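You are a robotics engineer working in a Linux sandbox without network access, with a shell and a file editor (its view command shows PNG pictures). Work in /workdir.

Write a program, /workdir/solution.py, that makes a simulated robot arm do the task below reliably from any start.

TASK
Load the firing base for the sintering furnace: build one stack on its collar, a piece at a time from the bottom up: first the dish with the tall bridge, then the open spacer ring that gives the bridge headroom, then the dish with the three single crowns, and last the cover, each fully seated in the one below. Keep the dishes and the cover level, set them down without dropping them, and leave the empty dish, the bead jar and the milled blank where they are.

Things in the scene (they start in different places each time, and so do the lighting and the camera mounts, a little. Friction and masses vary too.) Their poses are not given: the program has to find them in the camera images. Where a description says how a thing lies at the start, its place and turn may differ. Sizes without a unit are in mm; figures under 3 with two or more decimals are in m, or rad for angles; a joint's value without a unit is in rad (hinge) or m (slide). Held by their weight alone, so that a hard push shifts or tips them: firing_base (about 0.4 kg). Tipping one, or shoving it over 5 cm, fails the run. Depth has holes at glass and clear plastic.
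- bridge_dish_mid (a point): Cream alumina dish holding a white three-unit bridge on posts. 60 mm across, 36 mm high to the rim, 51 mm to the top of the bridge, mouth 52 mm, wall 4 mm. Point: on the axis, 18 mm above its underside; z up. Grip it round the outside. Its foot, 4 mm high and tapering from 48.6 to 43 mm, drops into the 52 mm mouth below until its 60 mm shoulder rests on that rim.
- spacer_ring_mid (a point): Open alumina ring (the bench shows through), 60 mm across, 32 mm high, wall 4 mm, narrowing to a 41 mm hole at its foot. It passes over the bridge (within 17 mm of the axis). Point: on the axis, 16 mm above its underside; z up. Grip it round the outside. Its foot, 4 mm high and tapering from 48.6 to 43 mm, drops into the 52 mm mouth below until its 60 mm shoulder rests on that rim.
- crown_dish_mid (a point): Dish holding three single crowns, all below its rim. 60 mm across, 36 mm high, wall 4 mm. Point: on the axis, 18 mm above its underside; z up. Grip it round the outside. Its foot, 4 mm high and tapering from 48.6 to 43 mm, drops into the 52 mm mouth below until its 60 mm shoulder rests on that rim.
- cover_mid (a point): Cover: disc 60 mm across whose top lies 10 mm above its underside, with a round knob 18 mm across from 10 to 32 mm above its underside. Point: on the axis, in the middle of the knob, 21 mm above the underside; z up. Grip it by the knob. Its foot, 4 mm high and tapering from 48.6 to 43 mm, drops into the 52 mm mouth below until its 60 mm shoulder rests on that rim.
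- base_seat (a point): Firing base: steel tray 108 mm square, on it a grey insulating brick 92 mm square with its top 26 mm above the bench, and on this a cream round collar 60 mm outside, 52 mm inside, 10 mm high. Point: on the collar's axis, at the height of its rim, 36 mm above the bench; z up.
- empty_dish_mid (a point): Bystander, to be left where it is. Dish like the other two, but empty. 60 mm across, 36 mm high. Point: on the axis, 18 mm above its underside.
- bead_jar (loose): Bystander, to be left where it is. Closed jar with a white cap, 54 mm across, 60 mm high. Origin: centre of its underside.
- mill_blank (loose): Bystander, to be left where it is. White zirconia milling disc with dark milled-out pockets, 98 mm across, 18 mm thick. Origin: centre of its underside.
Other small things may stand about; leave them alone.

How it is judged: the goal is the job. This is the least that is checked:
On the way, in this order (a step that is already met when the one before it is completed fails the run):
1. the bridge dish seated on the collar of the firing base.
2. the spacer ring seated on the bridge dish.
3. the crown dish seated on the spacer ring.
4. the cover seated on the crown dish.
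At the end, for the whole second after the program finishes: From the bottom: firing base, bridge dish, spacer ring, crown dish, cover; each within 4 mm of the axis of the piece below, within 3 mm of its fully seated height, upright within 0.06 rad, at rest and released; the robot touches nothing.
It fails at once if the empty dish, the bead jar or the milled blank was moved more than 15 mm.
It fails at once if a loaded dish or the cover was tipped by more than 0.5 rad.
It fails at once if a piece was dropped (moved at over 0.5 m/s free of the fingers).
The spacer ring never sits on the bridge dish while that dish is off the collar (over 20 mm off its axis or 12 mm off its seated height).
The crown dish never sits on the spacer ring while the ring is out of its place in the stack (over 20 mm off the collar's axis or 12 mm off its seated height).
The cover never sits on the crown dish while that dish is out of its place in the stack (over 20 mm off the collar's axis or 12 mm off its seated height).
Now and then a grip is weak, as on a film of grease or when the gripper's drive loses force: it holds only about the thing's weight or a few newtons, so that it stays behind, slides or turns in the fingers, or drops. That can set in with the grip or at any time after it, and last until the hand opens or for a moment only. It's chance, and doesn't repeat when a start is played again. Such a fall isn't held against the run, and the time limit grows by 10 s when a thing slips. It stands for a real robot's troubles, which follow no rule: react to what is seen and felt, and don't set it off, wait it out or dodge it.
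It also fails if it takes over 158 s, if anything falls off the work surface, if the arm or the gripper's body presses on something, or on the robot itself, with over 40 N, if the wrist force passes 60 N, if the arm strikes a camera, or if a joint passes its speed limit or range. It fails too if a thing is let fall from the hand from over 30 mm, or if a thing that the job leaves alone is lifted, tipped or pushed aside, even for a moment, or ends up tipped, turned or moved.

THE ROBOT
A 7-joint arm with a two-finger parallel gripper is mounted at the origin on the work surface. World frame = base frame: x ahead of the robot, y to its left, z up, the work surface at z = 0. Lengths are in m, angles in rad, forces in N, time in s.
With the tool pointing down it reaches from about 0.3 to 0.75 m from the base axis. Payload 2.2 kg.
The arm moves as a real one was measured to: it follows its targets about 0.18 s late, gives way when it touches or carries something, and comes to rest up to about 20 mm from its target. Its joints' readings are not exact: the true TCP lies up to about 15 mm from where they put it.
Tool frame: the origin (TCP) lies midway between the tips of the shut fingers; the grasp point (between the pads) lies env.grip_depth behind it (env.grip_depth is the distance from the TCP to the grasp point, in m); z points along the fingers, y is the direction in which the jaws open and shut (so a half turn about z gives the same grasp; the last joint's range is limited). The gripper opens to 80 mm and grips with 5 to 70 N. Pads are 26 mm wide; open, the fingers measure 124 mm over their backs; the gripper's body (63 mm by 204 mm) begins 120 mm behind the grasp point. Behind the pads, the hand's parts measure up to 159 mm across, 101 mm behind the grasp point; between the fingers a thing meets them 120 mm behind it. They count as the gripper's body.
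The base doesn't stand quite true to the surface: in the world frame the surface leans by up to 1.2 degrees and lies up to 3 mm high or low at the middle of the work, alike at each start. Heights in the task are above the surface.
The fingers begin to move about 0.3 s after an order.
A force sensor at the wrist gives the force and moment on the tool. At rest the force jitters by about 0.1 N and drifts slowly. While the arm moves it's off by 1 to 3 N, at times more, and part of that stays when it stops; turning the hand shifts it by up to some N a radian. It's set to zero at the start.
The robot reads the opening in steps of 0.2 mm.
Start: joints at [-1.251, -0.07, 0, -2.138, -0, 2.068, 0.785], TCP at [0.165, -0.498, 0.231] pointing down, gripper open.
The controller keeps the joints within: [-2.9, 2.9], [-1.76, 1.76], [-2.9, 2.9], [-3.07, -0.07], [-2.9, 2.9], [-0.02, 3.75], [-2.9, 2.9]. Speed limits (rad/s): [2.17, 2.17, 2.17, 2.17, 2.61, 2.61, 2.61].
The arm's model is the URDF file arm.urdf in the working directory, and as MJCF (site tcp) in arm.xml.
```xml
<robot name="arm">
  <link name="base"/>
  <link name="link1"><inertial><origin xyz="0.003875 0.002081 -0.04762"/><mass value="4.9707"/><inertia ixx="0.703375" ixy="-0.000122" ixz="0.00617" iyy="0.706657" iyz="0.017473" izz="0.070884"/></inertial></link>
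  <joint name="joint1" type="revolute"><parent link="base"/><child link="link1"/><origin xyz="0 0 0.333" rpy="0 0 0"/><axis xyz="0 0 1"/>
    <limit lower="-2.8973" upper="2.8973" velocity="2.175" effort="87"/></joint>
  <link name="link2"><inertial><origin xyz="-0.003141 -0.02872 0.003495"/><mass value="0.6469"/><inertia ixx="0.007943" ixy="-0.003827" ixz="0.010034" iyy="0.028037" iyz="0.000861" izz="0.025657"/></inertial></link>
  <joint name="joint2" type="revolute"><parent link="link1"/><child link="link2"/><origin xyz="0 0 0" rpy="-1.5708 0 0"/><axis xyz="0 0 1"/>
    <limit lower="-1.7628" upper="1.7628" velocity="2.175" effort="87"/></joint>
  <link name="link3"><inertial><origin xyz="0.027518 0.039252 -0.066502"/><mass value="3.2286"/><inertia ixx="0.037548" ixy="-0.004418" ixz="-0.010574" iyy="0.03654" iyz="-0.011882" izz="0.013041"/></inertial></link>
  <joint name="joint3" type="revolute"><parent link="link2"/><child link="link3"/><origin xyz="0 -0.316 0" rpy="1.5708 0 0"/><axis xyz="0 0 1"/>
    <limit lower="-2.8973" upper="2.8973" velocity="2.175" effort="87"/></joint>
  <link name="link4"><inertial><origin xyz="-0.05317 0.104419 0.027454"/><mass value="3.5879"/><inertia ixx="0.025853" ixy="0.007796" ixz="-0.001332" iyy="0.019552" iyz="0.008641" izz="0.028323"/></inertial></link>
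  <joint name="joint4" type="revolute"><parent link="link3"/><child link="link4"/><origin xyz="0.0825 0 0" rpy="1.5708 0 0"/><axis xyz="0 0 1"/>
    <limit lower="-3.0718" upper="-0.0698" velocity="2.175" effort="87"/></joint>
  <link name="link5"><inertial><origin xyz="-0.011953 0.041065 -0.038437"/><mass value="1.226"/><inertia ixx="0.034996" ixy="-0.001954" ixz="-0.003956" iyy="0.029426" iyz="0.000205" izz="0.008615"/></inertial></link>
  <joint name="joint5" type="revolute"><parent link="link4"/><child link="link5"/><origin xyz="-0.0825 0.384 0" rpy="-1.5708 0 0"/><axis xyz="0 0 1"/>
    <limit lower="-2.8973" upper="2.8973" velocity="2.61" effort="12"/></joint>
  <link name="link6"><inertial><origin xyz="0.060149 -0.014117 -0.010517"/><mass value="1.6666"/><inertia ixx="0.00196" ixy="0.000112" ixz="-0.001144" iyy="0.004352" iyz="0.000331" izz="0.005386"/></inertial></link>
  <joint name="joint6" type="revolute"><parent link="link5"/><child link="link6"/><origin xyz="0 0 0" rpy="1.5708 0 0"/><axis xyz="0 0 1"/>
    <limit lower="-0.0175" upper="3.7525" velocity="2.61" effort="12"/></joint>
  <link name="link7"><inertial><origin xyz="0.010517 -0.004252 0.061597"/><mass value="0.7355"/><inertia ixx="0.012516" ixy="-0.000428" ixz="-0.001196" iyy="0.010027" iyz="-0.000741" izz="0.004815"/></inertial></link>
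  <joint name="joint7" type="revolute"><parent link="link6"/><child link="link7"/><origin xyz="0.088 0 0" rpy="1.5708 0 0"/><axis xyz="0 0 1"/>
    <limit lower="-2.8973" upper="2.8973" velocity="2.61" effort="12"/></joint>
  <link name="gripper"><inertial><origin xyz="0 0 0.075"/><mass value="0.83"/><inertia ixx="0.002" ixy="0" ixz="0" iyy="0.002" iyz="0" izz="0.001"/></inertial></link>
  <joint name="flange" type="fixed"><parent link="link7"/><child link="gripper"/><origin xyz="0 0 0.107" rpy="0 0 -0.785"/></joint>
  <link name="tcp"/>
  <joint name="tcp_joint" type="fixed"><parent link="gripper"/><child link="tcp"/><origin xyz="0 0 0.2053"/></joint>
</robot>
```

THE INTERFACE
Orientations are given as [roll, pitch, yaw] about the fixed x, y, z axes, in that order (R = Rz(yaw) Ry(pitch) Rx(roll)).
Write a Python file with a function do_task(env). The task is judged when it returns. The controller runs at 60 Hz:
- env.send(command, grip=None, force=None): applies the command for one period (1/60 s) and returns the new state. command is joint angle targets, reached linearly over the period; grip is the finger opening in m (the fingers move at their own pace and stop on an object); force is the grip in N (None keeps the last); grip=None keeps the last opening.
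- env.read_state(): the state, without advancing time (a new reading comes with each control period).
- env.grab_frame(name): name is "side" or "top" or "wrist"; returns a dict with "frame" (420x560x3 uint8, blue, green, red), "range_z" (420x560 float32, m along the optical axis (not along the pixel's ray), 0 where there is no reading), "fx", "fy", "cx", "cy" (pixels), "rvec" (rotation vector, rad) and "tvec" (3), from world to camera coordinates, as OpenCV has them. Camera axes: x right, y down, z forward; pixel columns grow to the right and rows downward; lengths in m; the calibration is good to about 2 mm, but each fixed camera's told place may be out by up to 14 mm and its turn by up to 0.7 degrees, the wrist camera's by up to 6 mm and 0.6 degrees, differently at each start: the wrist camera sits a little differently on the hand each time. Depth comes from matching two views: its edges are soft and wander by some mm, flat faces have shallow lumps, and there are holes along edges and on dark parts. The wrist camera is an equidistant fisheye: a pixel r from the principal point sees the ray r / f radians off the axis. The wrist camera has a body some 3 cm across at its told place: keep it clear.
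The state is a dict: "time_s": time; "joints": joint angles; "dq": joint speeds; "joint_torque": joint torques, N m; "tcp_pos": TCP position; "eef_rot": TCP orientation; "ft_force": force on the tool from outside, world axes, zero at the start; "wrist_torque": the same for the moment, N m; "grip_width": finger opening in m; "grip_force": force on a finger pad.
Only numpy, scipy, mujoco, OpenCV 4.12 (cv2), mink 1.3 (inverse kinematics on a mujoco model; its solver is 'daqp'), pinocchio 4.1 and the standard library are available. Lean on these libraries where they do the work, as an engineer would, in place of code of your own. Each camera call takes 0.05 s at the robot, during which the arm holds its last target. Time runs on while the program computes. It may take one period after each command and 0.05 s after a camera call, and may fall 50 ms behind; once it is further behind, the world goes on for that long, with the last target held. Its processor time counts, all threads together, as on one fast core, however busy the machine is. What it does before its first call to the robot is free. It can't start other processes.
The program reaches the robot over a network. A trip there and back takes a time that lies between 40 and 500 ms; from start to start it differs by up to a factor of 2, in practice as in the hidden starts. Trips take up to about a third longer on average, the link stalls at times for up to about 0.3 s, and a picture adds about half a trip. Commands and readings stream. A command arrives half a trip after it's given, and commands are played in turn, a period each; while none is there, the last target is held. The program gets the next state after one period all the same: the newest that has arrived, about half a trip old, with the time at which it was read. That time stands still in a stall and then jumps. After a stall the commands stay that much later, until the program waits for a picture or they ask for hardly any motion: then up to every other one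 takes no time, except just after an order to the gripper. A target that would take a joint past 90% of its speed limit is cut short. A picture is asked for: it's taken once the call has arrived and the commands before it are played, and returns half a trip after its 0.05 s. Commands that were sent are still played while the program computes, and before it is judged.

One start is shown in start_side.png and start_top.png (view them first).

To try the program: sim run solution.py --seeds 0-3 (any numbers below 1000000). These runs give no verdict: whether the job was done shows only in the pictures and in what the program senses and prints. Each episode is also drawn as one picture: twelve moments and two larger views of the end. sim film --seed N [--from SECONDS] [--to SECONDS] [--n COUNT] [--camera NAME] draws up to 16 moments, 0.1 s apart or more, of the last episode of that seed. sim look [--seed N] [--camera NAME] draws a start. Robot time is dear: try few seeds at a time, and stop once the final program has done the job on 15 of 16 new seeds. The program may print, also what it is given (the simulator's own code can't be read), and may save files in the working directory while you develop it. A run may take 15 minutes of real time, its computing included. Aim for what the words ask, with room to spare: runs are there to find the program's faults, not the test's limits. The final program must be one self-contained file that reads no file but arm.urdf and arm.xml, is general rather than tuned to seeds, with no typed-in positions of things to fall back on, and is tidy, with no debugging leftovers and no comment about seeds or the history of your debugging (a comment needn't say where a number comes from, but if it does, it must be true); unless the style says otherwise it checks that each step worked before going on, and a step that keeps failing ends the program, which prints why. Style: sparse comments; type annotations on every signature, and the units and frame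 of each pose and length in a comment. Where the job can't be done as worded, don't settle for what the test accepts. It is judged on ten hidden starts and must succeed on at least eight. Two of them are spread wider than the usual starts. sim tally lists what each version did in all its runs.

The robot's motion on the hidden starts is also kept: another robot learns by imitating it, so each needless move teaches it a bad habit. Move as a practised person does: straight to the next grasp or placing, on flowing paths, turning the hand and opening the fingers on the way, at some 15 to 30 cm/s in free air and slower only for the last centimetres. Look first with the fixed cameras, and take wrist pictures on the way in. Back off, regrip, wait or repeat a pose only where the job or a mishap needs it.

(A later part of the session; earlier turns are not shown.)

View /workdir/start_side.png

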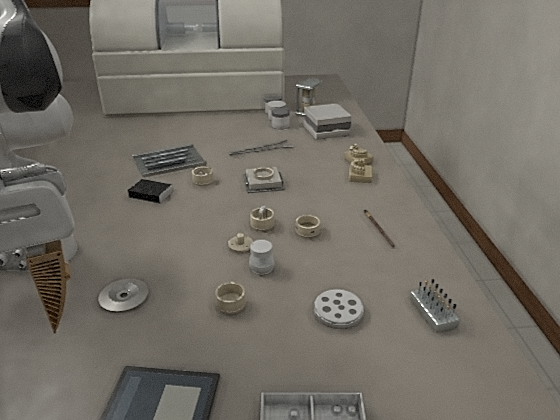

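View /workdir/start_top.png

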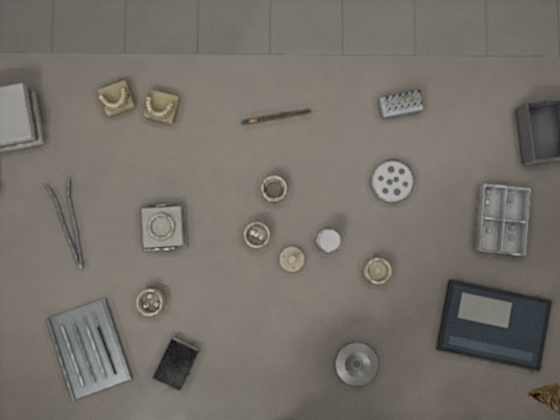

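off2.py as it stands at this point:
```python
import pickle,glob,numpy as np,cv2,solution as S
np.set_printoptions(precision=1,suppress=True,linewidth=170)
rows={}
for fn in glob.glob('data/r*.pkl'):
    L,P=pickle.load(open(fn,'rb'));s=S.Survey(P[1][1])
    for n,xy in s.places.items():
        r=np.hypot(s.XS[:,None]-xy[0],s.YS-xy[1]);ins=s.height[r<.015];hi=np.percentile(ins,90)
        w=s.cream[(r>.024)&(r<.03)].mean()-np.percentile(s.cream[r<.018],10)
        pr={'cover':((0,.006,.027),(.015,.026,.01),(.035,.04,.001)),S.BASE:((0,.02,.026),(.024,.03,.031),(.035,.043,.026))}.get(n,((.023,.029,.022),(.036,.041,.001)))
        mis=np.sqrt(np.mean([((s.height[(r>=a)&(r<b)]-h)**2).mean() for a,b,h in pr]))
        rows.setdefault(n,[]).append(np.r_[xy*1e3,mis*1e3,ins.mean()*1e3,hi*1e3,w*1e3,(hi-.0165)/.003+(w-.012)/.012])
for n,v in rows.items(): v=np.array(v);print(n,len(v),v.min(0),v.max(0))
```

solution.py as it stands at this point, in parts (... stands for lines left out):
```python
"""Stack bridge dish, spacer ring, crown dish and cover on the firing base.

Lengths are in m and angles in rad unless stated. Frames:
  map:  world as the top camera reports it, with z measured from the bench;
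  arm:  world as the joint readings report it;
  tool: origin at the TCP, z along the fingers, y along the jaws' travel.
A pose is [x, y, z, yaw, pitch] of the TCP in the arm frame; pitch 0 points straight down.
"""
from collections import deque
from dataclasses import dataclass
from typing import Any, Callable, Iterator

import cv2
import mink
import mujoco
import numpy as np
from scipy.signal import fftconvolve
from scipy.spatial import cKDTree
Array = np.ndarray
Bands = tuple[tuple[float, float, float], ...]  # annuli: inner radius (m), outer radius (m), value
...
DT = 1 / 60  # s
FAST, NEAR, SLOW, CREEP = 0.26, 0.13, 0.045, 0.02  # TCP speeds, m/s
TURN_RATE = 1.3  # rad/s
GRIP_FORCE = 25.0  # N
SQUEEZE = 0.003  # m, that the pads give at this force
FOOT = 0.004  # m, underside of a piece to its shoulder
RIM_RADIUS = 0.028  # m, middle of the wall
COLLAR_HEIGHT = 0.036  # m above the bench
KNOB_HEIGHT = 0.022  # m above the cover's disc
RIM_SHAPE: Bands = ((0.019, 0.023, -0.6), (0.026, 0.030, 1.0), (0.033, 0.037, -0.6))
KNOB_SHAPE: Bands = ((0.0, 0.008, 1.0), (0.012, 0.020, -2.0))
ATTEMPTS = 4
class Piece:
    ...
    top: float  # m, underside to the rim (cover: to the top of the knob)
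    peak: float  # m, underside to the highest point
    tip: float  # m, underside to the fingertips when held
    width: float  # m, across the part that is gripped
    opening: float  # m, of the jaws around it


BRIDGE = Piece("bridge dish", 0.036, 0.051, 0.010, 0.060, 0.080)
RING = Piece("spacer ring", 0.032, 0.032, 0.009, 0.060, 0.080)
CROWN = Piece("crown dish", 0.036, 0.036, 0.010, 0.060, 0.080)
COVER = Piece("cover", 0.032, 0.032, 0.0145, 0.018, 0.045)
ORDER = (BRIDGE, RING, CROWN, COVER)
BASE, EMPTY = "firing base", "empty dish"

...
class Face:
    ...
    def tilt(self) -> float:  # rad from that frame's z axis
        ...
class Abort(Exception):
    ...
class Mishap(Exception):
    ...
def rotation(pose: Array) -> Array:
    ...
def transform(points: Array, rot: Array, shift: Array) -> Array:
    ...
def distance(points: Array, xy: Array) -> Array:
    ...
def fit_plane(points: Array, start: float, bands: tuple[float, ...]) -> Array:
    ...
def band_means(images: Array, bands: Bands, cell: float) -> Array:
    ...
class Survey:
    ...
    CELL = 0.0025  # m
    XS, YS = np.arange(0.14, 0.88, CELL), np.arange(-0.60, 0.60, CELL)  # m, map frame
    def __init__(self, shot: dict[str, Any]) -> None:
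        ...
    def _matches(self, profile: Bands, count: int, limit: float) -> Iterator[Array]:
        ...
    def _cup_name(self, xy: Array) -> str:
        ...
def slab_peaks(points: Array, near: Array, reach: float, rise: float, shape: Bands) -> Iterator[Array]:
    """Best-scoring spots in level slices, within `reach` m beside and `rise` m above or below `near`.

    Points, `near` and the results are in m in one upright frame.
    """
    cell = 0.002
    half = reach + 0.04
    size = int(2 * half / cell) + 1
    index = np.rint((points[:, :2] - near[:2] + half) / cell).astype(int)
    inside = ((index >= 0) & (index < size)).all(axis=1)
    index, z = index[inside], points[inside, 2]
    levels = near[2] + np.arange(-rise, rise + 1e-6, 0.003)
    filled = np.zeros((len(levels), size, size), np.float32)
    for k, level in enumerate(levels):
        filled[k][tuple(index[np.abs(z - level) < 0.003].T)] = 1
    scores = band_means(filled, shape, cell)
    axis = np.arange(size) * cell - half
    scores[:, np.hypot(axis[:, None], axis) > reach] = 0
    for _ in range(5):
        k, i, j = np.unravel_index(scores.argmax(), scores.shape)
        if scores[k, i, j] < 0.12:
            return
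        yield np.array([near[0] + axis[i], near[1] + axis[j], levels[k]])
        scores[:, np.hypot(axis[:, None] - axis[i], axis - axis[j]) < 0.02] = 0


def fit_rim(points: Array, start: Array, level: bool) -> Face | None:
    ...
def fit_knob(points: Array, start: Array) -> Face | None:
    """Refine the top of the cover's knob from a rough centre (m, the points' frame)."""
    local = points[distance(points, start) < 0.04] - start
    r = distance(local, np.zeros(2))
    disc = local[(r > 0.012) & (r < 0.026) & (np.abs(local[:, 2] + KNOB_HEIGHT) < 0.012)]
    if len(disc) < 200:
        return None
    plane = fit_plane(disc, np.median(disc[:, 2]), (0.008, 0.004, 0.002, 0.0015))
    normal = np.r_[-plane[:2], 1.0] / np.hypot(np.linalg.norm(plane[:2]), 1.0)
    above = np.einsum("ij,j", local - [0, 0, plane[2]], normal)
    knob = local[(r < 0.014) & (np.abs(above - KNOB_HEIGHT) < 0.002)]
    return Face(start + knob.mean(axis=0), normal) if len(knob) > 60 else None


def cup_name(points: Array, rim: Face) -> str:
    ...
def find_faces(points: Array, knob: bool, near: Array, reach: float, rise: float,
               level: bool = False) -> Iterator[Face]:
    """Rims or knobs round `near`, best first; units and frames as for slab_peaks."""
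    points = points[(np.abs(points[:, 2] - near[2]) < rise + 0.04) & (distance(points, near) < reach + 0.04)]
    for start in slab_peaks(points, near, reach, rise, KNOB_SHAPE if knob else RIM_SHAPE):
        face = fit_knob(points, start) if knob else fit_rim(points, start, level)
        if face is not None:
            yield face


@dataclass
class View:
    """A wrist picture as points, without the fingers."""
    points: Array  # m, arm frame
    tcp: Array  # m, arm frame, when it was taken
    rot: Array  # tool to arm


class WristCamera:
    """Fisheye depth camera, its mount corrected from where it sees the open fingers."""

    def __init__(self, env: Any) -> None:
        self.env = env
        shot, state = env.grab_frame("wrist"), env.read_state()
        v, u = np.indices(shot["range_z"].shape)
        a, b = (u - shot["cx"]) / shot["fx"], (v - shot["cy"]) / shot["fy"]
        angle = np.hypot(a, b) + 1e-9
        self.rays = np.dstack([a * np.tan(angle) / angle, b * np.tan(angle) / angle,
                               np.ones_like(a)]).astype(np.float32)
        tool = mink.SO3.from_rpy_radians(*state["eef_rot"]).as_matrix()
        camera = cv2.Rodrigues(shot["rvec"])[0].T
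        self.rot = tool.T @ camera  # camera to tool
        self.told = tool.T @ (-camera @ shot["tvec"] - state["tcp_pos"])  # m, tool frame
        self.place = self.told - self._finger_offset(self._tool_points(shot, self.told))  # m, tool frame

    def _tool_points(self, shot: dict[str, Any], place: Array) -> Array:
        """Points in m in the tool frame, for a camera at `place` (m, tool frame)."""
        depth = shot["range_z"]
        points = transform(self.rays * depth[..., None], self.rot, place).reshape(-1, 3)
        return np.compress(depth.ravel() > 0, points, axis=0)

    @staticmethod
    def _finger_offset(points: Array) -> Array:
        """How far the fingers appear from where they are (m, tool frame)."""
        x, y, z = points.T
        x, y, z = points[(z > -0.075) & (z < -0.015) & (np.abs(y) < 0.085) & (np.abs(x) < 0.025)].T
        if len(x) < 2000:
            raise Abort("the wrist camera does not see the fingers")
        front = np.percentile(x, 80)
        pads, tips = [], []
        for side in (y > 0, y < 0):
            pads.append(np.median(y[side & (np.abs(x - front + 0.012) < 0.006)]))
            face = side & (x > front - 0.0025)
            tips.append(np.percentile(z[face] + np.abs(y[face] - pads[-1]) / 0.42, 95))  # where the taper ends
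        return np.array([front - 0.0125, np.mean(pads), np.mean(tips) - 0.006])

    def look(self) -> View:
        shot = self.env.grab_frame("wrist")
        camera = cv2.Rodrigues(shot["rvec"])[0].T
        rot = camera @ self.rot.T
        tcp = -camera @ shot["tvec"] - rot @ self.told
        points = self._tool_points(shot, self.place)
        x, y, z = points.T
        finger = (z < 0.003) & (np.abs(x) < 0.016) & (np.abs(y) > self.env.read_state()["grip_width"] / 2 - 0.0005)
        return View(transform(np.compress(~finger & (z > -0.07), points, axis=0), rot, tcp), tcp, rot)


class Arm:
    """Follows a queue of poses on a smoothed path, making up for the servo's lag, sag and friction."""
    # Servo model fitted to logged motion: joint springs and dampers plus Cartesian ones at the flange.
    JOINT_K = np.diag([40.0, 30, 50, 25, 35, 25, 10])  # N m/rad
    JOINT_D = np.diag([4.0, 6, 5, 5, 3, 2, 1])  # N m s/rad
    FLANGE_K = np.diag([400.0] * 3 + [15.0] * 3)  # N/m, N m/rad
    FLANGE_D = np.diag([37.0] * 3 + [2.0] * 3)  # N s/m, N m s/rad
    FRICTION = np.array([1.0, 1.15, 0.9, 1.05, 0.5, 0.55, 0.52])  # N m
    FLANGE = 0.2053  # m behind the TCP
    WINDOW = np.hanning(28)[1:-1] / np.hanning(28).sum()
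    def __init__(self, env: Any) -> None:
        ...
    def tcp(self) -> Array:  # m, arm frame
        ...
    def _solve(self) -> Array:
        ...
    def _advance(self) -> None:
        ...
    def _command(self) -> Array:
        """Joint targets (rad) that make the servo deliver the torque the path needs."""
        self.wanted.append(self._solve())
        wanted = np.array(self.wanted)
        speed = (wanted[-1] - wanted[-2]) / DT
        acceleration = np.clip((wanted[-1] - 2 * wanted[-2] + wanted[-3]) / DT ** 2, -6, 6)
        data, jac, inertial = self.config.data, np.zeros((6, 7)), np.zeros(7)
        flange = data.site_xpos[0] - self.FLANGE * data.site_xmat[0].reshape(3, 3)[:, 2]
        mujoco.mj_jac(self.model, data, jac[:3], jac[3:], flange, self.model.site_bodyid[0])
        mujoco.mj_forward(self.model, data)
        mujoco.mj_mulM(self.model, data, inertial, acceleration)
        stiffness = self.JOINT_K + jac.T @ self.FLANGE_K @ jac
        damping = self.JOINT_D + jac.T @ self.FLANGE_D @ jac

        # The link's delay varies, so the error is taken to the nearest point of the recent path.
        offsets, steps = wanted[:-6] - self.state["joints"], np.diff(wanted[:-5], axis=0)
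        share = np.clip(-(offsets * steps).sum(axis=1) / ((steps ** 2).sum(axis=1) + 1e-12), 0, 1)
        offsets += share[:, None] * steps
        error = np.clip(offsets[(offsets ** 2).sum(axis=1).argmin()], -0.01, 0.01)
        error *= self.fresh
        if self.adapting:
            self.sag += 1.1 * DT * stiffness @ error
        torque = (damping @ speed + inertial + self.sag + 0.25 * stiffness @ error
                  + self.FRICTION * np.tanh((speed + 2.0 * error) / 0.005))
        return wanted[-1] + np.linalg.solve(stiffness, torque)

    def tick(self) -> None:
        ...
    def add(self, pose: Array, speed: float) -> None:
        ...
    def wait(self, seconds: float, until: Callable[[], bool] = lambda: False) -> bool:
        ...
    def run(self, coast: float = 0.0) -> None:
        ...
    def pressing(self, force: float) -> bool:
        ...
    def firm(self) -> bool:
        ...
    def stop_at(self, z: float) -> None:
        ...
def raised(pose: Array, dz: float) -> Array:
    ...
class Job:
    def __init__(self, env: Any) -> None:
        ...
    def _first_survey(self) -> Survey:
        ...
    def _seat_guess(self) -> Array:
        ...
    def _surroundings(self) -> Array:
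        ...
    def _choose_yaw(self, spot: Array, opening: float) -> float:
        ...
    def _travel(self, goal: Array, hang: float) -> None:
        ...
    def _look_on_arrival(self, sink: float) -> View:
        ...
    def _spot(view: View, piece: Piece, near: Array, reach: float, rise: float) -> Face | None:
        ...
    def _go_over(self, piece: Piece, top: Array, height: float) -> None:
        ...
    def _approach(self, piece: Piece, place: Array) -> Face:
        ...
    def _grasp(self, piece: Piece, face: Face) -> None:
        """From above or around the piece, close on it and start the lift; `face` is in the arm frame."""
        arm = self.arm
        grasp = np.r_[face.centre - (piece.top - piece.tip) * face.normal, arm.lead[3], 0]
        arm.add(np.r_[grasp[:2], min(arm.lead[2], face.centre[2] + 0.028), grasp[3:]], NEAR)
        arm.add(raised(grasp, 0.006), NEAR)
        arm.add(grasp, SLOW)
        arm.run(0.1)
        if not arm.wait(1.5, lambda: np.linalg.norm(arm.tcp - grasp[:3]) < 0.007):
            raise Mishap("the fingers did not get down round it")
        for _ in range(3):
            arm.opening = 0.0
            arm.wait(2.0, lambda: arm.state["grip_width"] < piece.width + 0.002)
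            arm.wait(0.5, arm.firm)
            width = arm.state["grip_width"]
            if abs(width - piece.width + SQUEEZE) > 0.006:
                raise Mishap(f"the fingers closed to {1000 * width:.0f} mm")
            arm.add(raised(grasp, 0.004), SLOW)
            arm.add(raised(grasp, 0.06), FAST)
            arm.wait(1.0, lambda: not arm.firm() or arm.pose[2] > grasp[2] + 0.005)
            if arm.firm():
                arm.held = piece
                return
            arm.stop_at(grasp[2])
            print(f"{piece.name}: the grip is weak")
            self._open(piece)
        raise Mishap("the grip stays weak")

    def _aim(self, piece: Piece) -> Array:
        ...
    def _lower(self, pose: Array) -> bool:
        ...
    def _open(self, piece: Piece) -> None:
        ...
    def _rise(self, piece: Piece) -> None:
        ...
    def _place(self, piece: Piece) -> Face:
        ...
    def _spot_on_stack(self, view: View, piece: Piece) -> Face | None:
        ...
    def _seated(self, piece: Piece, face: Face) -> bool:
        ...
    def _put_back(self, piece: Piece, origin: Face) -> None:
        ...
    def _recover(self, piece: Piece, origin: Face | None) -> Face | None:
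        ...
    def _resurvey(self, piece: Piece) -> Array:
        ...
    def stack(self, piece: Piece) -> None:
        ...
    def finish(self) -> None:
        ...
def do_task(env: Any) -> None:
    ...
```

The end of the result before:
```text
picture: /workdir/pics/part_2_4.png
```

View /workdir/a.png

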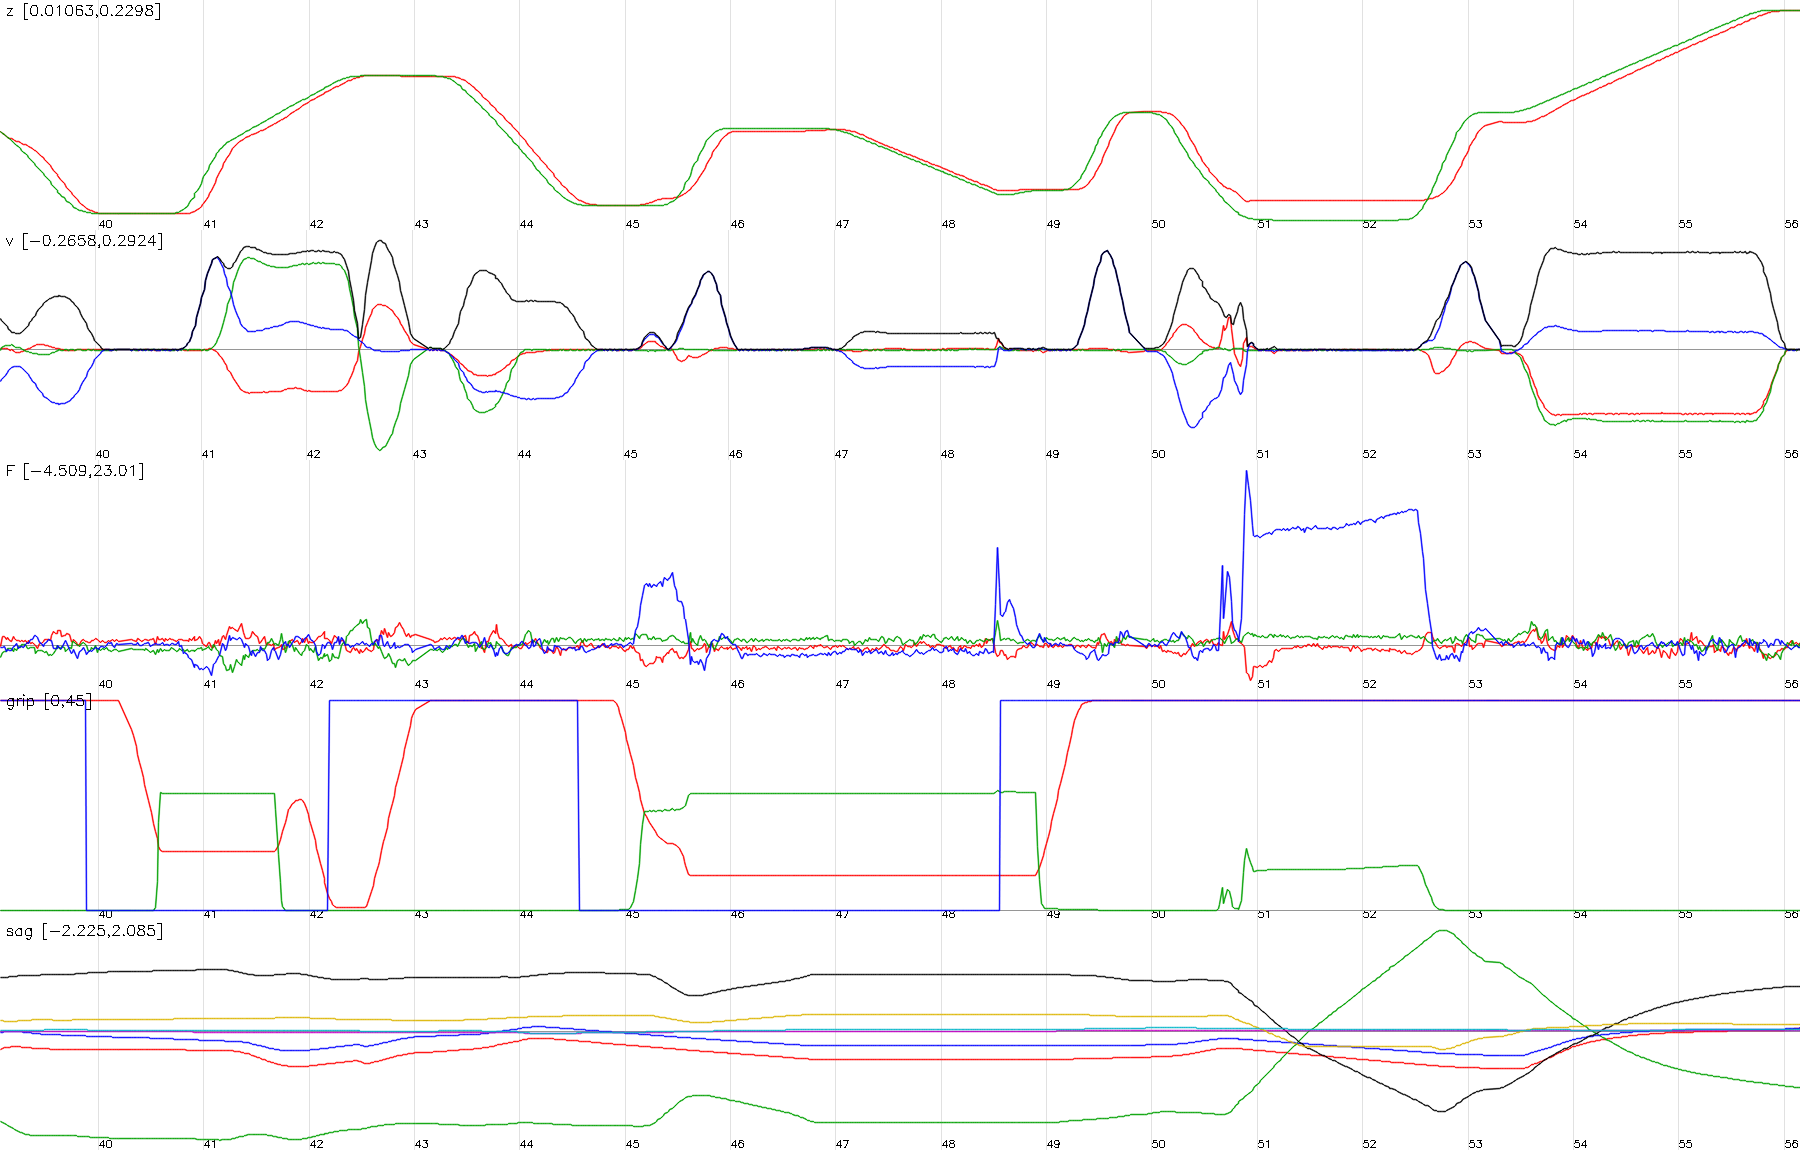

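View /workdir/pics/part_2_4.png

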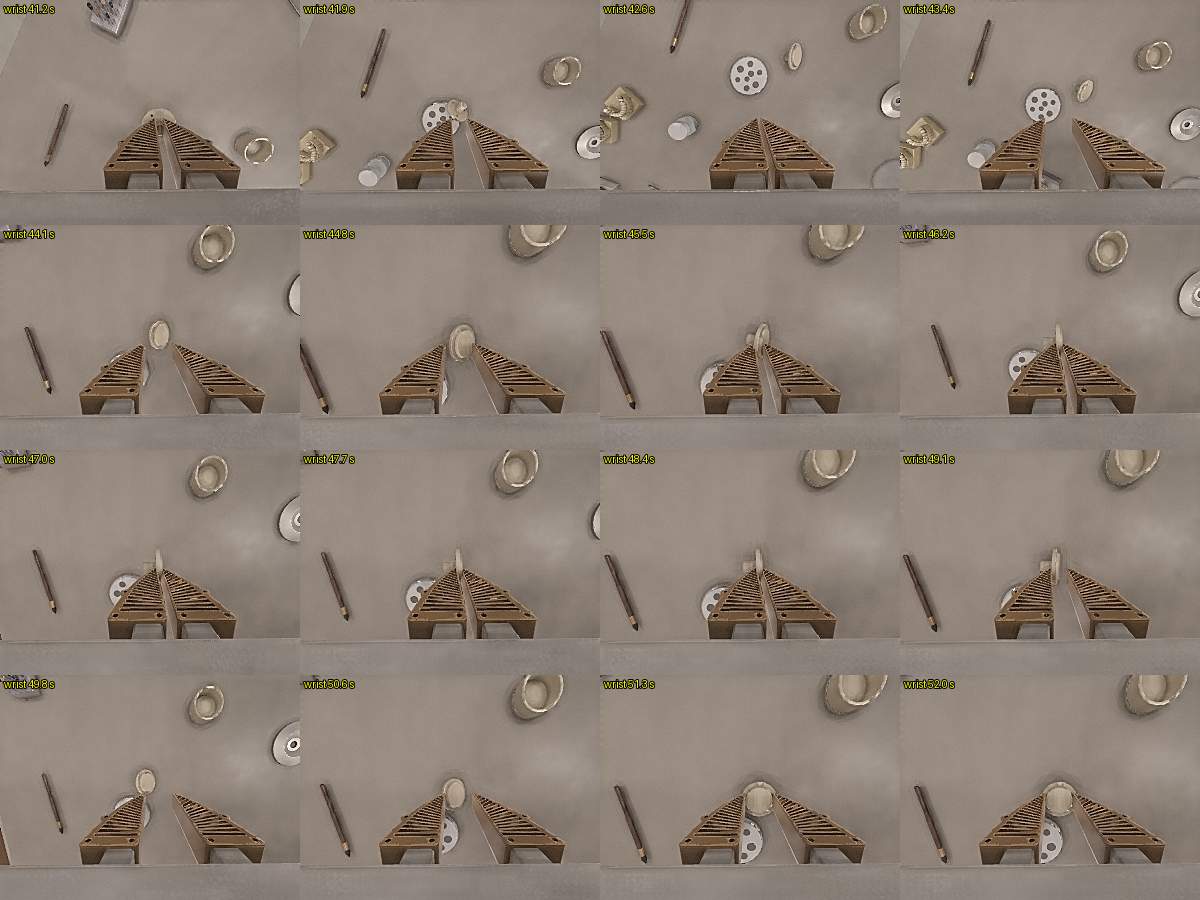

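```bash
cd /workdir; python - <<'E'
s=open('solution.py').read()
def rep(a,b):
    global s
    assert s.count(a)==1,(s.count(a),a)
    s=s.replace(a,b)
rep('''    return Face(start + knob.mean(axis=0), normal) if len(knob) > 60 else None
''','''    on_disc = np.abs(above[(r > 0.014) & (r < 0.024)]) < 0.002
    if len(knob) < 60 or on_disc.sum() < 0.6 * len(on_disc):
        return None
    return Face(start + knob.mean(axis=0), normal)
''')
rep('''        arm.run(0.1)
        if not arm.wait(1.5, lambda: np.linalg.norm(arm.tcp - grasp[:3]) < 0.007):
''','''
        def arrived() -> bool:
            return bool(np.linalg.norm(arm.tcp - grasp[:3]) < 0.007 and not arm.queue)

        arm.wait(3.0, lambda: arrived() or arm.pressing(6.0))
        if not arrived():
''')
rep("            self.sag += 1.1 * DT * stiffness @ error\n","            self.sag = np.clip(self.sag + 1.1 * DT * stiffness @ error, -4, 4)\n")
open('solution.py','w').write(s)
E
cat > off3.py <<'E'
import pickle,glob,numpy as np,solution as S,re
src=open('solution.py').read().replace("    if len(knob) < 60 or","    LOG.append((round(float(on_disc.mean()),2),len(knob)))\n    if len(knob) < 60 or")
import types,sys;M=types.ModuleType('m');sys.modules['m']=M;M.LOG=[];exec(src,M.__dict__)
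class E:
    def grab_frame(s,n):return s.f
    def read_state(s):return s.s
for fn in sorted(glob.glob('data/r*.pkl')):
    L,P=pickle.load(open(fn,'rb'));e=E();e.f,e.s=P[0][1:3];c=M.WristCamera(e);o=[]
    for n,f,s,i in P[1:]:
        if n=='wrist' and s['grip_width']<.05:
            e.f,e.s=f,s;v=c.look();M.LOG.clear()
            near,re_,ri=(v.tcp+[0,0,.009],.015,.015) if s['grip_width']<.04 else ((np.r_[v.tcp[:2],.04],.12,.024) if v.tcp[2]<.17 else (np.r_[v.tcp[:2],.16],.02,.009))
            fa=next(M.find_faces(v.points,True,near,re_,ri),None);o.append((fa is not None,M.LOG[-1:] if fa else list(M.LOG)))
    print(fn,(c.place-c.told).round(4),o)
E
python off3.py
```

```text
data/r521186.pkl [ 0.0038  0.0022 -0.0013] [(True, [(0.98, 344)]), (True, [(0.92, 629)]), (False, [(0.54, 808)]), (True, [(0.93, 486)])]
data/r528262.pkl [ 0.0003 -0.002   0.003 ] [(True, [(0.98, 359)]), (True, [(0.93, 602)]), (False, [(0.45, 789)]), (True, [(0.96, 534)])]
data/r535398.pkl [-0.004  -0.0032 -0.0008] [(True, [(0.96, 341)]), (True, [(0.92, 526)]), (False, [(0.53, 807)]), (True, [(0.96, 445)])]
data/r538078.pkl [0.0029 0.0025 0.002 ] [(True, [(0.95, 329)]), (True, [(0.92, 616)]), (False, [(0.45, 748)]), (True, [(0.98, 483)])]
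data/r543606.pkl [0.0007 0.     0.0018] [(True, [(0.98, 379)]), (True, [(0.94, 536)]), (True, [(0.95, 527)]), (False, [(0.45, 804)]), (True, [(0.95, 494)])]
data/r543979.pkl [0.0021 0.0005 0.0028] []
data/r545316.pkl [-0.0007 -0.0018 -0.0041] [(True, [(0.99, 338)]), (False, [(0.36, 0), (0.08, 141), (0.07, 104), (0.4, 72), (0.46, 8)]), (False, [(0.52, 0), (0.17, 5), (0.69, 7), (0.34, 0), (0.73, 12)]), (False, [(0.57, 15), (0.35, 3), (0.5, 27), (0.49, 22)])]
data/r548127.pkl [ 0.0009 -0.0033  0.0046] [(True, [(0.98, 333)]), (True, [(0.93, 446)]), (False, [(0.42, 782)]), (True, [(0.98, 501)])]
data/r552364.pkl [ 0.0036 -0.0036  0.0021] [(True, [(0.94, 410)]), (True, [(0.94, 603)]), (True, [(0.92, 485)])]
data/r556667.pkl [ 0.0049 -0.0024  0.0006] [(True, [(0.97, 354)]), (True, [(0.94, 454)]), (False, [(0.5, 22), (0.65, 22), (0.31, 2), (0.37, 49), (0.36, 32)]), (True, [(0.96, 476)])]
data/r560878.pkl [ 0.0006 -0.004   0.0025] [(True, [(0.97, 345)]), (True, [(0.93, 550)]), (False, [(0.42, 746)]), (True, [(0.96, 478)])]
```

```bash
cd /workdir; python - <<'E'
s=open('solution.py').read()
def rep(a,b):
    global s
    assert s.count(a)==1,(s.count(a),a)
    s=s.replace(a,b)
rep('''        shot = self.env.grab_frame("wrist")
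        camera = cv2.Rodrigues(shot["rvec"])[0].T
        rot =''','''        width = self.env.read_state()["grip_width"]
        shot = self.env.grab_frame("wrist")
        width = min(width, self.env.read_state()["grip_width"])  # the fingers may be moving
        camera = cv2.Rodrigues(shot["rvec"])[0].T
        rot =''')
rep('''self.env.read_state()["grip_width"] / 2 - 0.0005)''','''width / 2 - 0.0005)''')
open('solution.py','w').write(s)
s=open('off3.py').read()
s=s.replace("def grab_frame(s,n):return s.f","def grab_frame(s,n):s.s=s.nx;return s.f").replace("e.f,e.s=P[0][1:3];","e.f,e.s=P[0][1:3];e.nx=e.s;").replace("e.f,e.s=f,s;","e.f,e.nx,e.s=f,s,L[i-1][2];").replace("if s['grip_width']<.04 else","if L[i-1][2]['grip_width']<.04 else")
open('off3.py','w').write(s)
E
python off3.py
```

```text
data/r521186.pkl [ 0.0038  0.0022 -0.0013] [(True, [(0.98, 344)]), (True, [(0.92, 629)]), (True, [(0.91, 772)]), (True, [(0.93, 486)])]
data/r528262.pkl [ 0.0003 -0.002   0.003 ] [(True, [(0.98, 359)]), (True, [(0.93, 602)]), (True, [(0.96, 789)]), (True, [(0.96, 534)])]
data/r535398.pkl [-0.004  -0.0032 -0.0008] [(True, [(0.96, 341)]), (True, [(0.92, 526)]), (True, [(0.93, 763)]), (True, [(0.96, 445)])]
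data/r538078.pkl [0.0029 0.0025 0.002 ] [(True, [(0.95, 329)]), (True, [(0.92, 616)]), (True, [(0.93, 743)]), (True, [(0.98, 483)])]
data/r543606.pkl [0.0007 0.     0.0018] [(True, [(0.98, 379)]), (True, [(0.94, 536)]), (True, [(0.95, 527)]), (True, [(0.95, 804)]), (True, [(0.95, 494)])]
data/r543979.pkl [0.0021 0.0005 0.0028] []
data/r545316.pkl [-0.0007 -0.0018 -0.0041] [(True, [(0.99, 338)]), (False, [(0.36, 0), (0.08, 141), (0.07, 104), (0.4, 72), (0.46, 8)]), (False, [(0.52, 0), (0.17, 5), (0.69, 7), (0.34, 0), (0.73, 12)]), (False, [(0.57, 15), (0.35, 3), (0.5, 27), (0.49, 22)])]
data/r548127.pkl [ 0.0009 -0.0033  0.0046] [(True, [(0.98, 333)]), (True, [(0.93, 446)]), (True, [(0.94, 776)]), (True, [(0.98, 501)])]
data/r552364.pkl [ 0.0036 -0.0036  0.0021] [(True, [(0.94, 410)]), (True, [(0.94, 603)]), (True, [(0.92, 485)])]
data/r556667.pkl [ 0.0049 -0.0024  0.0006] [(True, [(0.97, 354)]), (True, [(0.94, 454)]), (True, [(0.92, 709)]), (True, [(0.96, 476)])]
data/r560878.pkl [ 0.0006 -0.004   0.0025] [(True, [(0.97, 345)]), (True, [(0.93, 550)]), (True, [(0.95, 742)]), (True, [(0.96, 478)])]
```

```bash
cd /workdir; cat > off4.py <<'E'
import pickle,numpy as np,solution as M
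from scipy.spatial.transform import Rotation as Ro
class E:
    def grab_frame(s,n):return s.f
    def read_state(s):return s.s
L,P=pickle.load(open('data/r521186.pkl','rb'));e=E();e.f,e.s=P[0][1:3];c=M.WristCamera(e)
for p,k in zip(M.ORDER,(3,6,9,12)):
    e.f,e.s=P[k][1:3];v=c.look();near=v.tcp+[0,0,p.top-p.tip-.009];f0=next(M.find_faces(v.points,p is M.COVER,near,.015,.015));o=[]
    for a in (-.4,-.25,-.1,.1,.25,.4):
        R=Ro.from_rotvec(v.rot[:,1]*a).as_matrix();pv=v.tcp+[0,0,.012];Q=((v.points-pv)@R.T+pv).astype('f4')
        f=next(M.find_faces(Q,p is M.COVER,near,.015,.015),None)
        o.append(None if f is None else '%.1fmm %.3f'%(np.linalg.norm(f.centre-(R@(f0.centre-pv)+pv))*1e3,np.linalg.norm(f.normal-R@f0.normal)))
    print(p.name,o)
E
python off4.py; sed -n '395,700p' solution.py; awk 'length>120' solution.py
```

```text
bridge dish ['2.3mm 0.115', '0.0mm 0.000', '0.0mm 0.000', '0.0mm 0.000', '0.0mm 0.000', '0.1mm 0.002']
spacer ring ['6.4mm 0.289', '0.0mm 0.001', '0.0mm 0.000', '0.0mm 0.000', '0.0mm 0.000', '0.0mm 0.001']
crown dish ['2.7mm 0.133', '0.0mm 0.001', '0.0mm 0.000', '0.0mm 0.000', '0.0mm 0.000', '0.1mm 0.001']
cover ['0.0mm 0.007', '0.0mm 0.009', '0.0mm 0.004', '0.0mm 0.001', '0.2mm 0.062', '2.8mm 0.133']
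        damping = self.JOINT_D + jac.T @ self.FLANGE_D @ jac

        # The link's delay varies, so the error is taken to the nearest point of the recent path.
        offsets, steps = wanted[:-6] - self.state["joints"], np.diff(wanted[:-5], axis=0)
        share = np.clip(-(offsets * steps).sum(axis=1) / ((steps ** 2).sum(axis=1) + 1e-12), 0, 1)
        offsets += share[:, None] * steps
        error = np.clip(offsets[(offsets ** 2).sum(axis=1).argmin()], -0.01, 0.01)
        error *= self.fresh
        if self.adapting:
            self.sag = np.clip(self.sag + 1.1 * DT * stiffness @ error, -4, 4)
        torque = (damping @ speed + inertial + self.sag + 0.25 * stiffness @ error
                  + self.FRICTION * np.tanh((speed + 2.0 * error) / 0.005))
        return wanted[-1] + np.linalg.solve(stiffness, torque)

    def tick(self) -> None:
        self._advance()
        state = self.env.send(self._command(), grip=self.opening, force=GRIP_FORCE)
        self.fresh, self.state = state["time_s"] > self.state["time_s"], state
        self.forces.append(self.state["ft_force"][2])
        if self.held is not None and self.state["grip_width"] < self.held.width - 0.010:
            self.held = None
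            raise Mishap("it slipped from the fingers")

    def add(self, pose: Array, speed: float) -> None:
        """Queue a straight move to `pose` at `speed` m/s."""
        self.queue.append((np.array(pose, float), speed))

    def wait(self, seconds: float, until: Callable[[], bool] = lambda: False) -> bool:
        for _ in range(round(seconds / DT)):
            if until():
                return True
            self.tick()
        return bool(until())

    def run(self, coast: float = 0.0) -> None:
        """Play the queue and `coast` s more; the smoothed path ends 0.43 s after the queue."""
        while self.queue:
            self.tick()
        self.wait(coast)

    def pressing(self, force: float) -> bool:
        """Has the upward force on the tool just risen by `force` N?"""
        recent = np.array(self.forces)
        return bool(np.median(recent[-5:]) - np.median(recent[:12]) > force)

    def firm(self) -> bool:
        return bool(self.state["grip_force"] > 0.6 * GRIP_FORCE)

    def stop_at(self, z: float) -> None:
        """Cut a slow vertical move short and settle at height z (m, arm frame)."""
        self.queue.clear()
        self.trail.extend([self.pose] * len(self.trail))
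        self.lead = np.r_[self.lead[:2], z, self.lead[3:]]


def raised(pose: Array, dz: float) -> Array:
    """`pose` moved up by dz m."""
    return pose + [0, 0, dz, 0, 0]


class Job:
    def __init__(self, env: Any) -> None:
        self.env = env
        self.arm = Arm(env)
        self.home = self.arm.lead.copy()  # pose clear of the top camera's view
        self.camera = WristCamera(env)
        self.survey = self._first_survey()
        self.obstacles = self.survey.obstacles  # m, map frame
        self.shift = np.zeros(3)  # m, map frame to arm frame, as last seen
        self.seat: Array | None = None  # m, arm frame: centre of the stack's top rim, once seen
        self.protrusion = 0.0  # m, of the stack above its top rim

    def _first_survey(self) -> Survey:
        for _ in range(3):
            survey = Survey(self.env.grab_frame("top"))
            missing = [name for name in [BASE] + [p.name for p in ORDER] if name not in survey.places]
            if not missing:
                return survey
        raise Abort(f"the top camera does not show: {', '.join(missing)}")

    def _seat_guess(self) -> Array:
        """Centre of the stack's top rim (m, arm frame)."""
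        if self.seat is not None:
            return self.seat
        return np.r_[self.survey.places[BASE], COLLAR_HEIGHT] + self.shift

    def _surroundings(self) -> Array:
        """Points on everything that stands on the bench, the stack included (m, arm frame)."""
        angles = np.linspace(0, 2 * np.pi, 24)
        top = np.c_[0.03 * np.cos(angles), 0.03 * np.sin(angles), np.full(24, self.protrusion)]
        return np.r_[self.obstacles + self.shift, top + self._seat_guess()]

    def _choose_yaw(self, spot: Array, opening: float) -> float:
        """Yaw (rad) with room for the hand and little turning, for the TCP at `spot` (m, arm frame)."""
        points = self._surroundings() - spot
        points = points[(distance(points, np.zeros(2)) > 0.036) & (distance(points, np.zeros(2)) < 0.15)
                        & (points[:, 2] > -0.012)]
        yaws = np.arctan2(spot[1], spot[0]) + np.arange(-1.6, 2.3, 0.05)
        now = self.arm.lead[3]
        yaws = np.r_[yaws, np.clip(now, yaws[0], yaws[-1])]
        cos, sin = np.cos(yaws)[:, None], np.sin(yaws)[:, None]
        x, y = np.abs(cos * points[:, 0] + sin * points[:, 1]), np.abs(cos * points[:, 1] - sin * points[:, 0])
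        body = points[:, 2] > 0.095
        half_x, half_y = np.where(body, 0.035, 0.014), np.where(body, 0.102, opening / 2 + 0.022)
        room = np.hypot(np.maximum(x - half_x, 0), np.maximum(y - half_y, 0)).min(axis=1, initial=0.022)
        return float(yaws[np.argmax(room - 0.004 * np.abs(yaws - now))])

    def _travel(self, goal: Array, hang: float) -> None:
        """Queue a rise and an arc to `goal` (a pose) over everything, with a load `hang` m below the TCP."""
        start = self.arm.queue[-1][0] if self.arm.queue else self.arm.lead
        path = np.linspace(start, goal, 25)
        radius = distance(path, np.zeros(2))
        path[:, :2] *= np.maximum(1, min(0.36, radius[0], radius[-1]) / radius)[:, None]
        things = self._surroundings()
        nearby = cKDTree(things[:, :2]).query_ball_point(path[:, :2], 0.075)
        floor = np.array([things[i, 2].max(initial=0.036 + self.shift[2]) for i in nearby]) + hang + 0.032
        floor[[0, -1]] = np.maximum(floor[[0, -1]], [start[2], goal[2]])
        i = 0
        while i < len(path) - 1:  # upper hull of the floor
            j = i + 1 + int(np.argmax((floor[i + 1:] - floor[i]) / np.arange(1, len(path) - i)))
            path[i:j + 1, 2] = np.linspace(floor[i], floor[j], j - i + 1)
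            i = j
        for pose in path:
            self.arm.add(pose, FAST)

    def _look_on_arrival(self, sink: float) -> View:
        """Take a wrist picture as the queued travel bends into a descent of `sink` m."""
        self.arm.run()
        self.arm.add(raised(self.arm.lead, -sink), sink / 0.33)
        self.arm.wait(0.33)
        return self.camera.look()

    @staticmethod
    def _spot(view: View, piece: Piece, near: Array, reach: float, rise: float) -> Face | None:
        """The piece's top face, `reach` m beside and `rise` m off `near` (m, arm frame) at most."""
        for face in find_faces(view.points, piece is COVER, near, reach, rise):
            if piece is COVER or cup_name(view.points, face) == piece.name:
                return face
        return None

    def _go_over(self, piece: Piece, top: Array, height: float) -> None:
        """Queue the travel to `height` m over a piece whose top face is at `top` (m, arm frame)."""
        yaw = self._choose_yaw(top - [0, 0, piece.top - piece.tip], piece.opening)
        self._travel(np.r_[top[:2], top[2] + height, yaw, 0], 0.0)

    def _approach(self, piece: Piece, place: Array) -> Face:
        """Go to the piece that stands at `place` (m, map frame) and find its top face (arm frame)."""
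        self.obstacles = self.obstacles[distance(self.obstacles, place) > 0.045]
        near = np.r_[place, piece.top] + self.shift
        self._go_over(piece, near, 0.08)
        self.arm.wait(0.5, lambda: not self.arm.queue)
        self.arm.opening = piece.opening
        face = self._spot(self._look_on_arrival(0.03), piece, near, 0.06, 0.018)
        if face is None:
            raise Mishap("it is not where the top camera showed it")
        self.shift = face.centre - np.r_[place, piece.top]
        return face

    def _grasp(self, piece: Piece, face: Face) -> None:
        """From above or around the piece, close on it and start the lift; `face` is in the arm frame."""
        arm = self.arm
        grasp = np.r_[face.centre - (piece.top - piece.tip) * face.normal, arm.lead[3], 0]
        arm.add(np.r_[grasp[:2], min(arm.lead[2], face.centre[2] + 0.028), grasp[3:]], NEAR)
        arm.add(raised(grasp, 0.006), NEAR)
        arm.add(grasp, SLOW)

        def arrived() -> bool:
            return bool(np.linalg.norm(arm.tcp - grasp[:3]) < 0.007 and not arm.queue)

        arm.wait(3.0, lambda: arrived() or arm.pressing(6.0))
        if not arrived():
            raise Mishap("the fingers did not get down round it")
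        for _ in range(3):
            arm.opening = 0.0
            arm.wait(2.0, lambda: arm.state["grip_width"] < piece.width + 0.002)
            arm.wait(0.5, arm.firm)
            width = arm.state["grip_width"]
            if abs(width - piece.width + SQUEEZE) > 0.006:
                raise Mishap(f"the fingers closed to {1000 * width:.0f} mm")
            arm.add(raised(grasp, 0.004), SLOW)
            arm.add(raised(grasp, 0.06), FAST)
            arm.wait(1.0, lambda: not arm.firm() or arm.pose[2] > grasp[2] + 0.005)
            if arm.firm():
                arm.held = piece
                return
            arm.stop_at(grasp[2])
            print(f"{piece.name}: the grip is weak")
            self._open(piece)
        raise Mishap("the grip stays weak")

    def _aim(self, piece: Piece) -> Array:
        """Carry the piece over the stack and return the pose that seats it."""
        arm, seat = self.arm, self._seat_guess()
        hang = piece.tip
        yaw = self._choose_yaw(seat + [0, 0, hang], piece.opening)
        # Stopping short on the side away from the camera leaves the seat in view past the piece.
        short = 0.022 if self.seat is None else 0.014
        self._travel(np.r_[seat[:2] - short * np.array([np.cos(yaw), np.sin(yaw)]),
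                           seat[2] + self.protrusion + hang + 0.045, yaw, 0], hang)
        for _ in range(3):
            view = self._look_on_arrival(0.012)
            held = next(find_faces(view.points, piece is COVER, view.tcp + [0, 0, piece.top - hang - 0.009],
                                   0.015, 0.015), None)
            below = view.points[view.points[:, 2] < view.tcp[2] - hang - 0.008]
            rim = next(find_faces(below, False, seat, 0.03, 0.009, level=True), None)
            if held is not None and rim is not None:
                break
            arm.add(arm.lead + [-0.015 * np.cos(yaw), -0.015 * np.sin(yaw), 0.025, 0, 0], NEAR)
        else:
            raise Mishap("the seat was not seen" if held else "it was not seen in the fingers")
        self.seat = rim.centre
        shoulder = view.rot.T @ (held.centre - (piece.top - FOOT) * held.normal - view.tcp)  # m, tool frame
        if piece is COVER:
            shoulder[1] = 0.0  # a finger hides one side of the knob, but the jaws centre it
        axis = view.rot.T @ held.normal
        pitch = np.arctan2(-axis[0], -axis[2])
        pose = np.r_[0, 0, 0, yaw, pitch if abs(pitch) > 0.035 else 0]
        pose[:3] = self.seat - rotation(pose) @ shoulder
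        return pose

    def _lower(self, pose: Array) -> bool:
        """Lower the piece to `pose` until it bears; did it get all the way down?"""
        arm = self.arm
        entry = FOOT + self.protrusion  # m above `pose`, where the foot first passes anything
        arm.add(np.r_[pose[:2], min(arm.lead[2], pose[2] + entry + 0.016), pose[3:]], NEAR)
        arm.add(raised(pose, entry + 0.003), SLOW)
        arm.run()
        arm.wait(1.0, lambda: distance(arm.tcp, pose) < 0.0015)
        arm.add(raised(pose, FOOT), SLOW)
        arm.add(raised(pose, -0.004), CREEP)
        arm.adapting = False
        arm.wait(2.0 + self.protrusion / SLOW, lambda: arm.tcp[2] < pose[2] - 0.002
                 or arm.pressing(1.5 if arm.tcp[2] < pose[2] + 0.0015 else 5.0))
        arm.stop_at(arm.tcp[2] - 0.001)
        return bool(arm.tcp[2] < pose[2] + 0.0025)

    def _open(self, piece: Piece) -> None:
        arm = self.arm
        arm.held, arm.opening = None, piece.opening
        if not arm.wait(2.0, lambda: arm.state["grip_width"] > piece.width + 0.003):
            raise Abort("the fingers do not open")
        arm.adapting = True

    def _rise(self, piece: Piece) -> None:
        """Queue the way out from around a released piece."""
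        self.arm.add(np.r_[raised(self.arm.lead, piece.peak - piece.tip + 0.03)[:4], 0], FAST)

    def _place(self, piece: Piece) -> Face:
        """Seat the held piece, let go and find its top face (arm frame)."""
        for _ in range(3):
            if self._lower(self._aim(piece)):
                break
            print(f"{piece.name}: it stopped short of its seat")
            self.arm.adapting = True
        else:
            raise Mishap("it does not go down into its seat")
        self._open(piece)
        face = self._spot_on_stack(self.camera.look(), piece)
        if face is None:
            self._rise(piece)
            self.arm.run()
            raise Mishap("it was not seen on the stack")
        return face

    def _spot_on_stack(self, view: View, piece: Piece) -> Face | None:
        near = self._seat_guess() + [0, 0, piece.top - FOOT]
        return next(find_faces(view.points, piece is COVER, near, 0.02, 0.009), None)

    def _seated(self, piece: Piece, face: Face) -> bool:
        if self.seat is None:
            return False
        offset = face.centre - (piece.top - FOOT) * face.normal - self.seat
        return bool(np.hypot(*offset[:2]) < 0.0035 and abs(offset[2]) < 0.0022 and face.tilt < 0.05)

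    def _put_back(self, piece: Piece, origin: Face) -> None:
        """Set a piece that is still in the fingers down where it was picked up (arm frame)."""
        arm = self.arm
        spot = origin.centre - [0, 0, piece.top - piece.tip]
        pose = np.r_[spot, self._choose_yaw(spot, piece.opening), 0]
        if distance(arm.lead, pose) > 0.01:
            self._travel(raised(pose, 0.05), piece.tip + 0.02)
            arm.add(raised(pose, 0.045), NEAR)
            arm.run(0.3)
        arm.add(np.r_[pose[:2], pose[2] - 0.003, arm.lead[3], 0], SLOW)
        arm.adapting = False
        arm.wait(4.0, lambda: arm.tcp[2] < pose[2] + (0.026 if arm.pressing(3.0) else 0.0))
        arm.stop_at(arm.tcp[2])
        self._open(piece)
        self._rise(piece)

    def _recover(self, piece: Piece, origin: Face | None) -> Face | None:
        """Empty the hand safely and look for the piece below; `origin` is where it last stood (arm frame)."""
        arm = self.arm
        lost = np.array(arm.trail[0][:2])  # m, arm frame
        arm.queue.clear()
        arm.held, arm.adapting = None, True
        if arm.opening == 0 and not arm.wait(1.2, lambda: arm.state["grip_width"] < 0.005):
            self._put_back(piece, origin)
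            lost = origin.centre[:2]
        arm.opening = piece.opening
        self._travel(np.r_[lost, max(arm.lead[2], self.shift[2] + 0.12), arm.lead[3], 0], 0.0)
        arm.run(0.4)
        arm.wait(1.5, lambda: arm.state["grip_width"] > piece.opening - 0.003)
        view = self.camera.look()
        if distance(self._seat_guess(), lost) < 0.08 and (face := self._spot_on_stack(view, piece)):
            return face
```

```bash
cd /workdir; python - <<'E'
s=open('solution.py').read()
def rep(a,b):
    global s
    assert s.count(a)==1,(s.count(a),a)
    s=s.replace(a,b)
rep("arm.pressing(6.0)","arm.pressing(8.0)")
rep("# Servo model fitted to logged motion: joint","# Servo model: joint")
rep("A pose is [x, y, z, yaw, pitch] of the TCP in the arm frame; pitch 0 points straight down.","Every pose is [x, y, z, yaw, pitch] of the TCP in the arm frame, in m and rad; pitch 0 points straight down.")
rep("near = np.r_[place, piece.top] + self.shift\n","near = np.r_[place, piece.top] + self.shift  # m, arm frame\n")
rep("arm.lead[3], 0]\n        arm.add(np.r_[grasp","arm.lead[3], 0]  # pose\n        arm.add(np.r_[grasp")
rep("arm, seat = self.arm, self._seat_guess()\n        hang = piece.tip\n","arm, seat = self.arm, self._seat_guess()  # m, arm frame\n        hang = piece.tip  # m below the TCP\n")
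rep("else 0.014\n","else 0.014  # m\n")
rep("+ [0, 0, piece.top - FOOT]\n","+ [0, 0, piece.top - FOOT]  # m, arm frame\n")
rep("* face.normal - self.seat\n","* face.normal - self.seat  # m, arm frame\n")
rep("spot = origin.centre - [0, 0, piece.top - piece.tip]\n","spot = origin.centre - [0, 0, piece.top - piece.tip]  # m, arm frame\n")
rep("self._surroundings() - spot\n","self._surroundings() - spot  # m from the TCP, arm axes\n")
rep("        floor = np.array([things","        # Lowest safe TCP height along the path (m, arm frame).\n        floor = np.array([things")
rep("    cell = 0.002\n","    cell = 0.002  # m\n")
rep("Piece(\"bridge dish\"","Piece(\"bridge dish\"")
open('solution.py','w').write(s)
E
awk 'length>120' solution.py; sim run solution.py --seeds 100-103
```

```text
seed 100: ran (30.86 s)
  peaks (forces smoothed over 0.04 s; joint_speed as a share of its limit): {'wrist_N': 4.64, 'joint_speed': 0.47}
  printed:
    bridge dish: seated
    spacer ring: seated
    crown dish: seated
    cover: seated
    The stack is complete.
seed 101: ran (39.23 s)
  peaks (forces smoothed over 0.04 s; joint_speed as a share of its limit): {'wrist_N': 3.64, 'joint_speed': 0.36}
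  printed:
    bridge dish: the grip is weak
    bridge dish: the grip is weak
    bridge dish: seated
    spacer ring: seated
    crown dish: seated
    cover: seated
    The stack is complete.
seed 102: ran (33.03 s)
  peaks (forces smoothed over 0.04 s; joint_speed as a share of its limit): {'wrist_N': 3.54, 'joint_speed': 0.45}
  printed:
    bridge dish: seated
    spacer ring: seated
    crown dish: seated
    cover: seated
    The stack is complete.
seed 103: ran (42.3 s)
  peaks (forces smoothed over 0.04 s; joint_speed as a share of its limit): {'wrist_N': 3.36, 'joint_speed': 0.29}
  printed:
    bridge dish: seated
    spacer ring: the grip is weak
    spacer ring: the grip is weak
    spacer ring: the grip is weak
    spacer ring: the grip stays weak
    spacer ring: seated
    crown dish: seated
    cover: seated
    The stack is complete.
seed 100 drawn, picture: /workdir/pics/film_24_100.png
seed 101 drawn, picture: /workdir/pics/film_24_101.png
seed 102 drawn, picture: /workdir/pics/film_24_102.png
seed 103 drawn, picture: /workdir/pics/film_24_103.png
4 run
```

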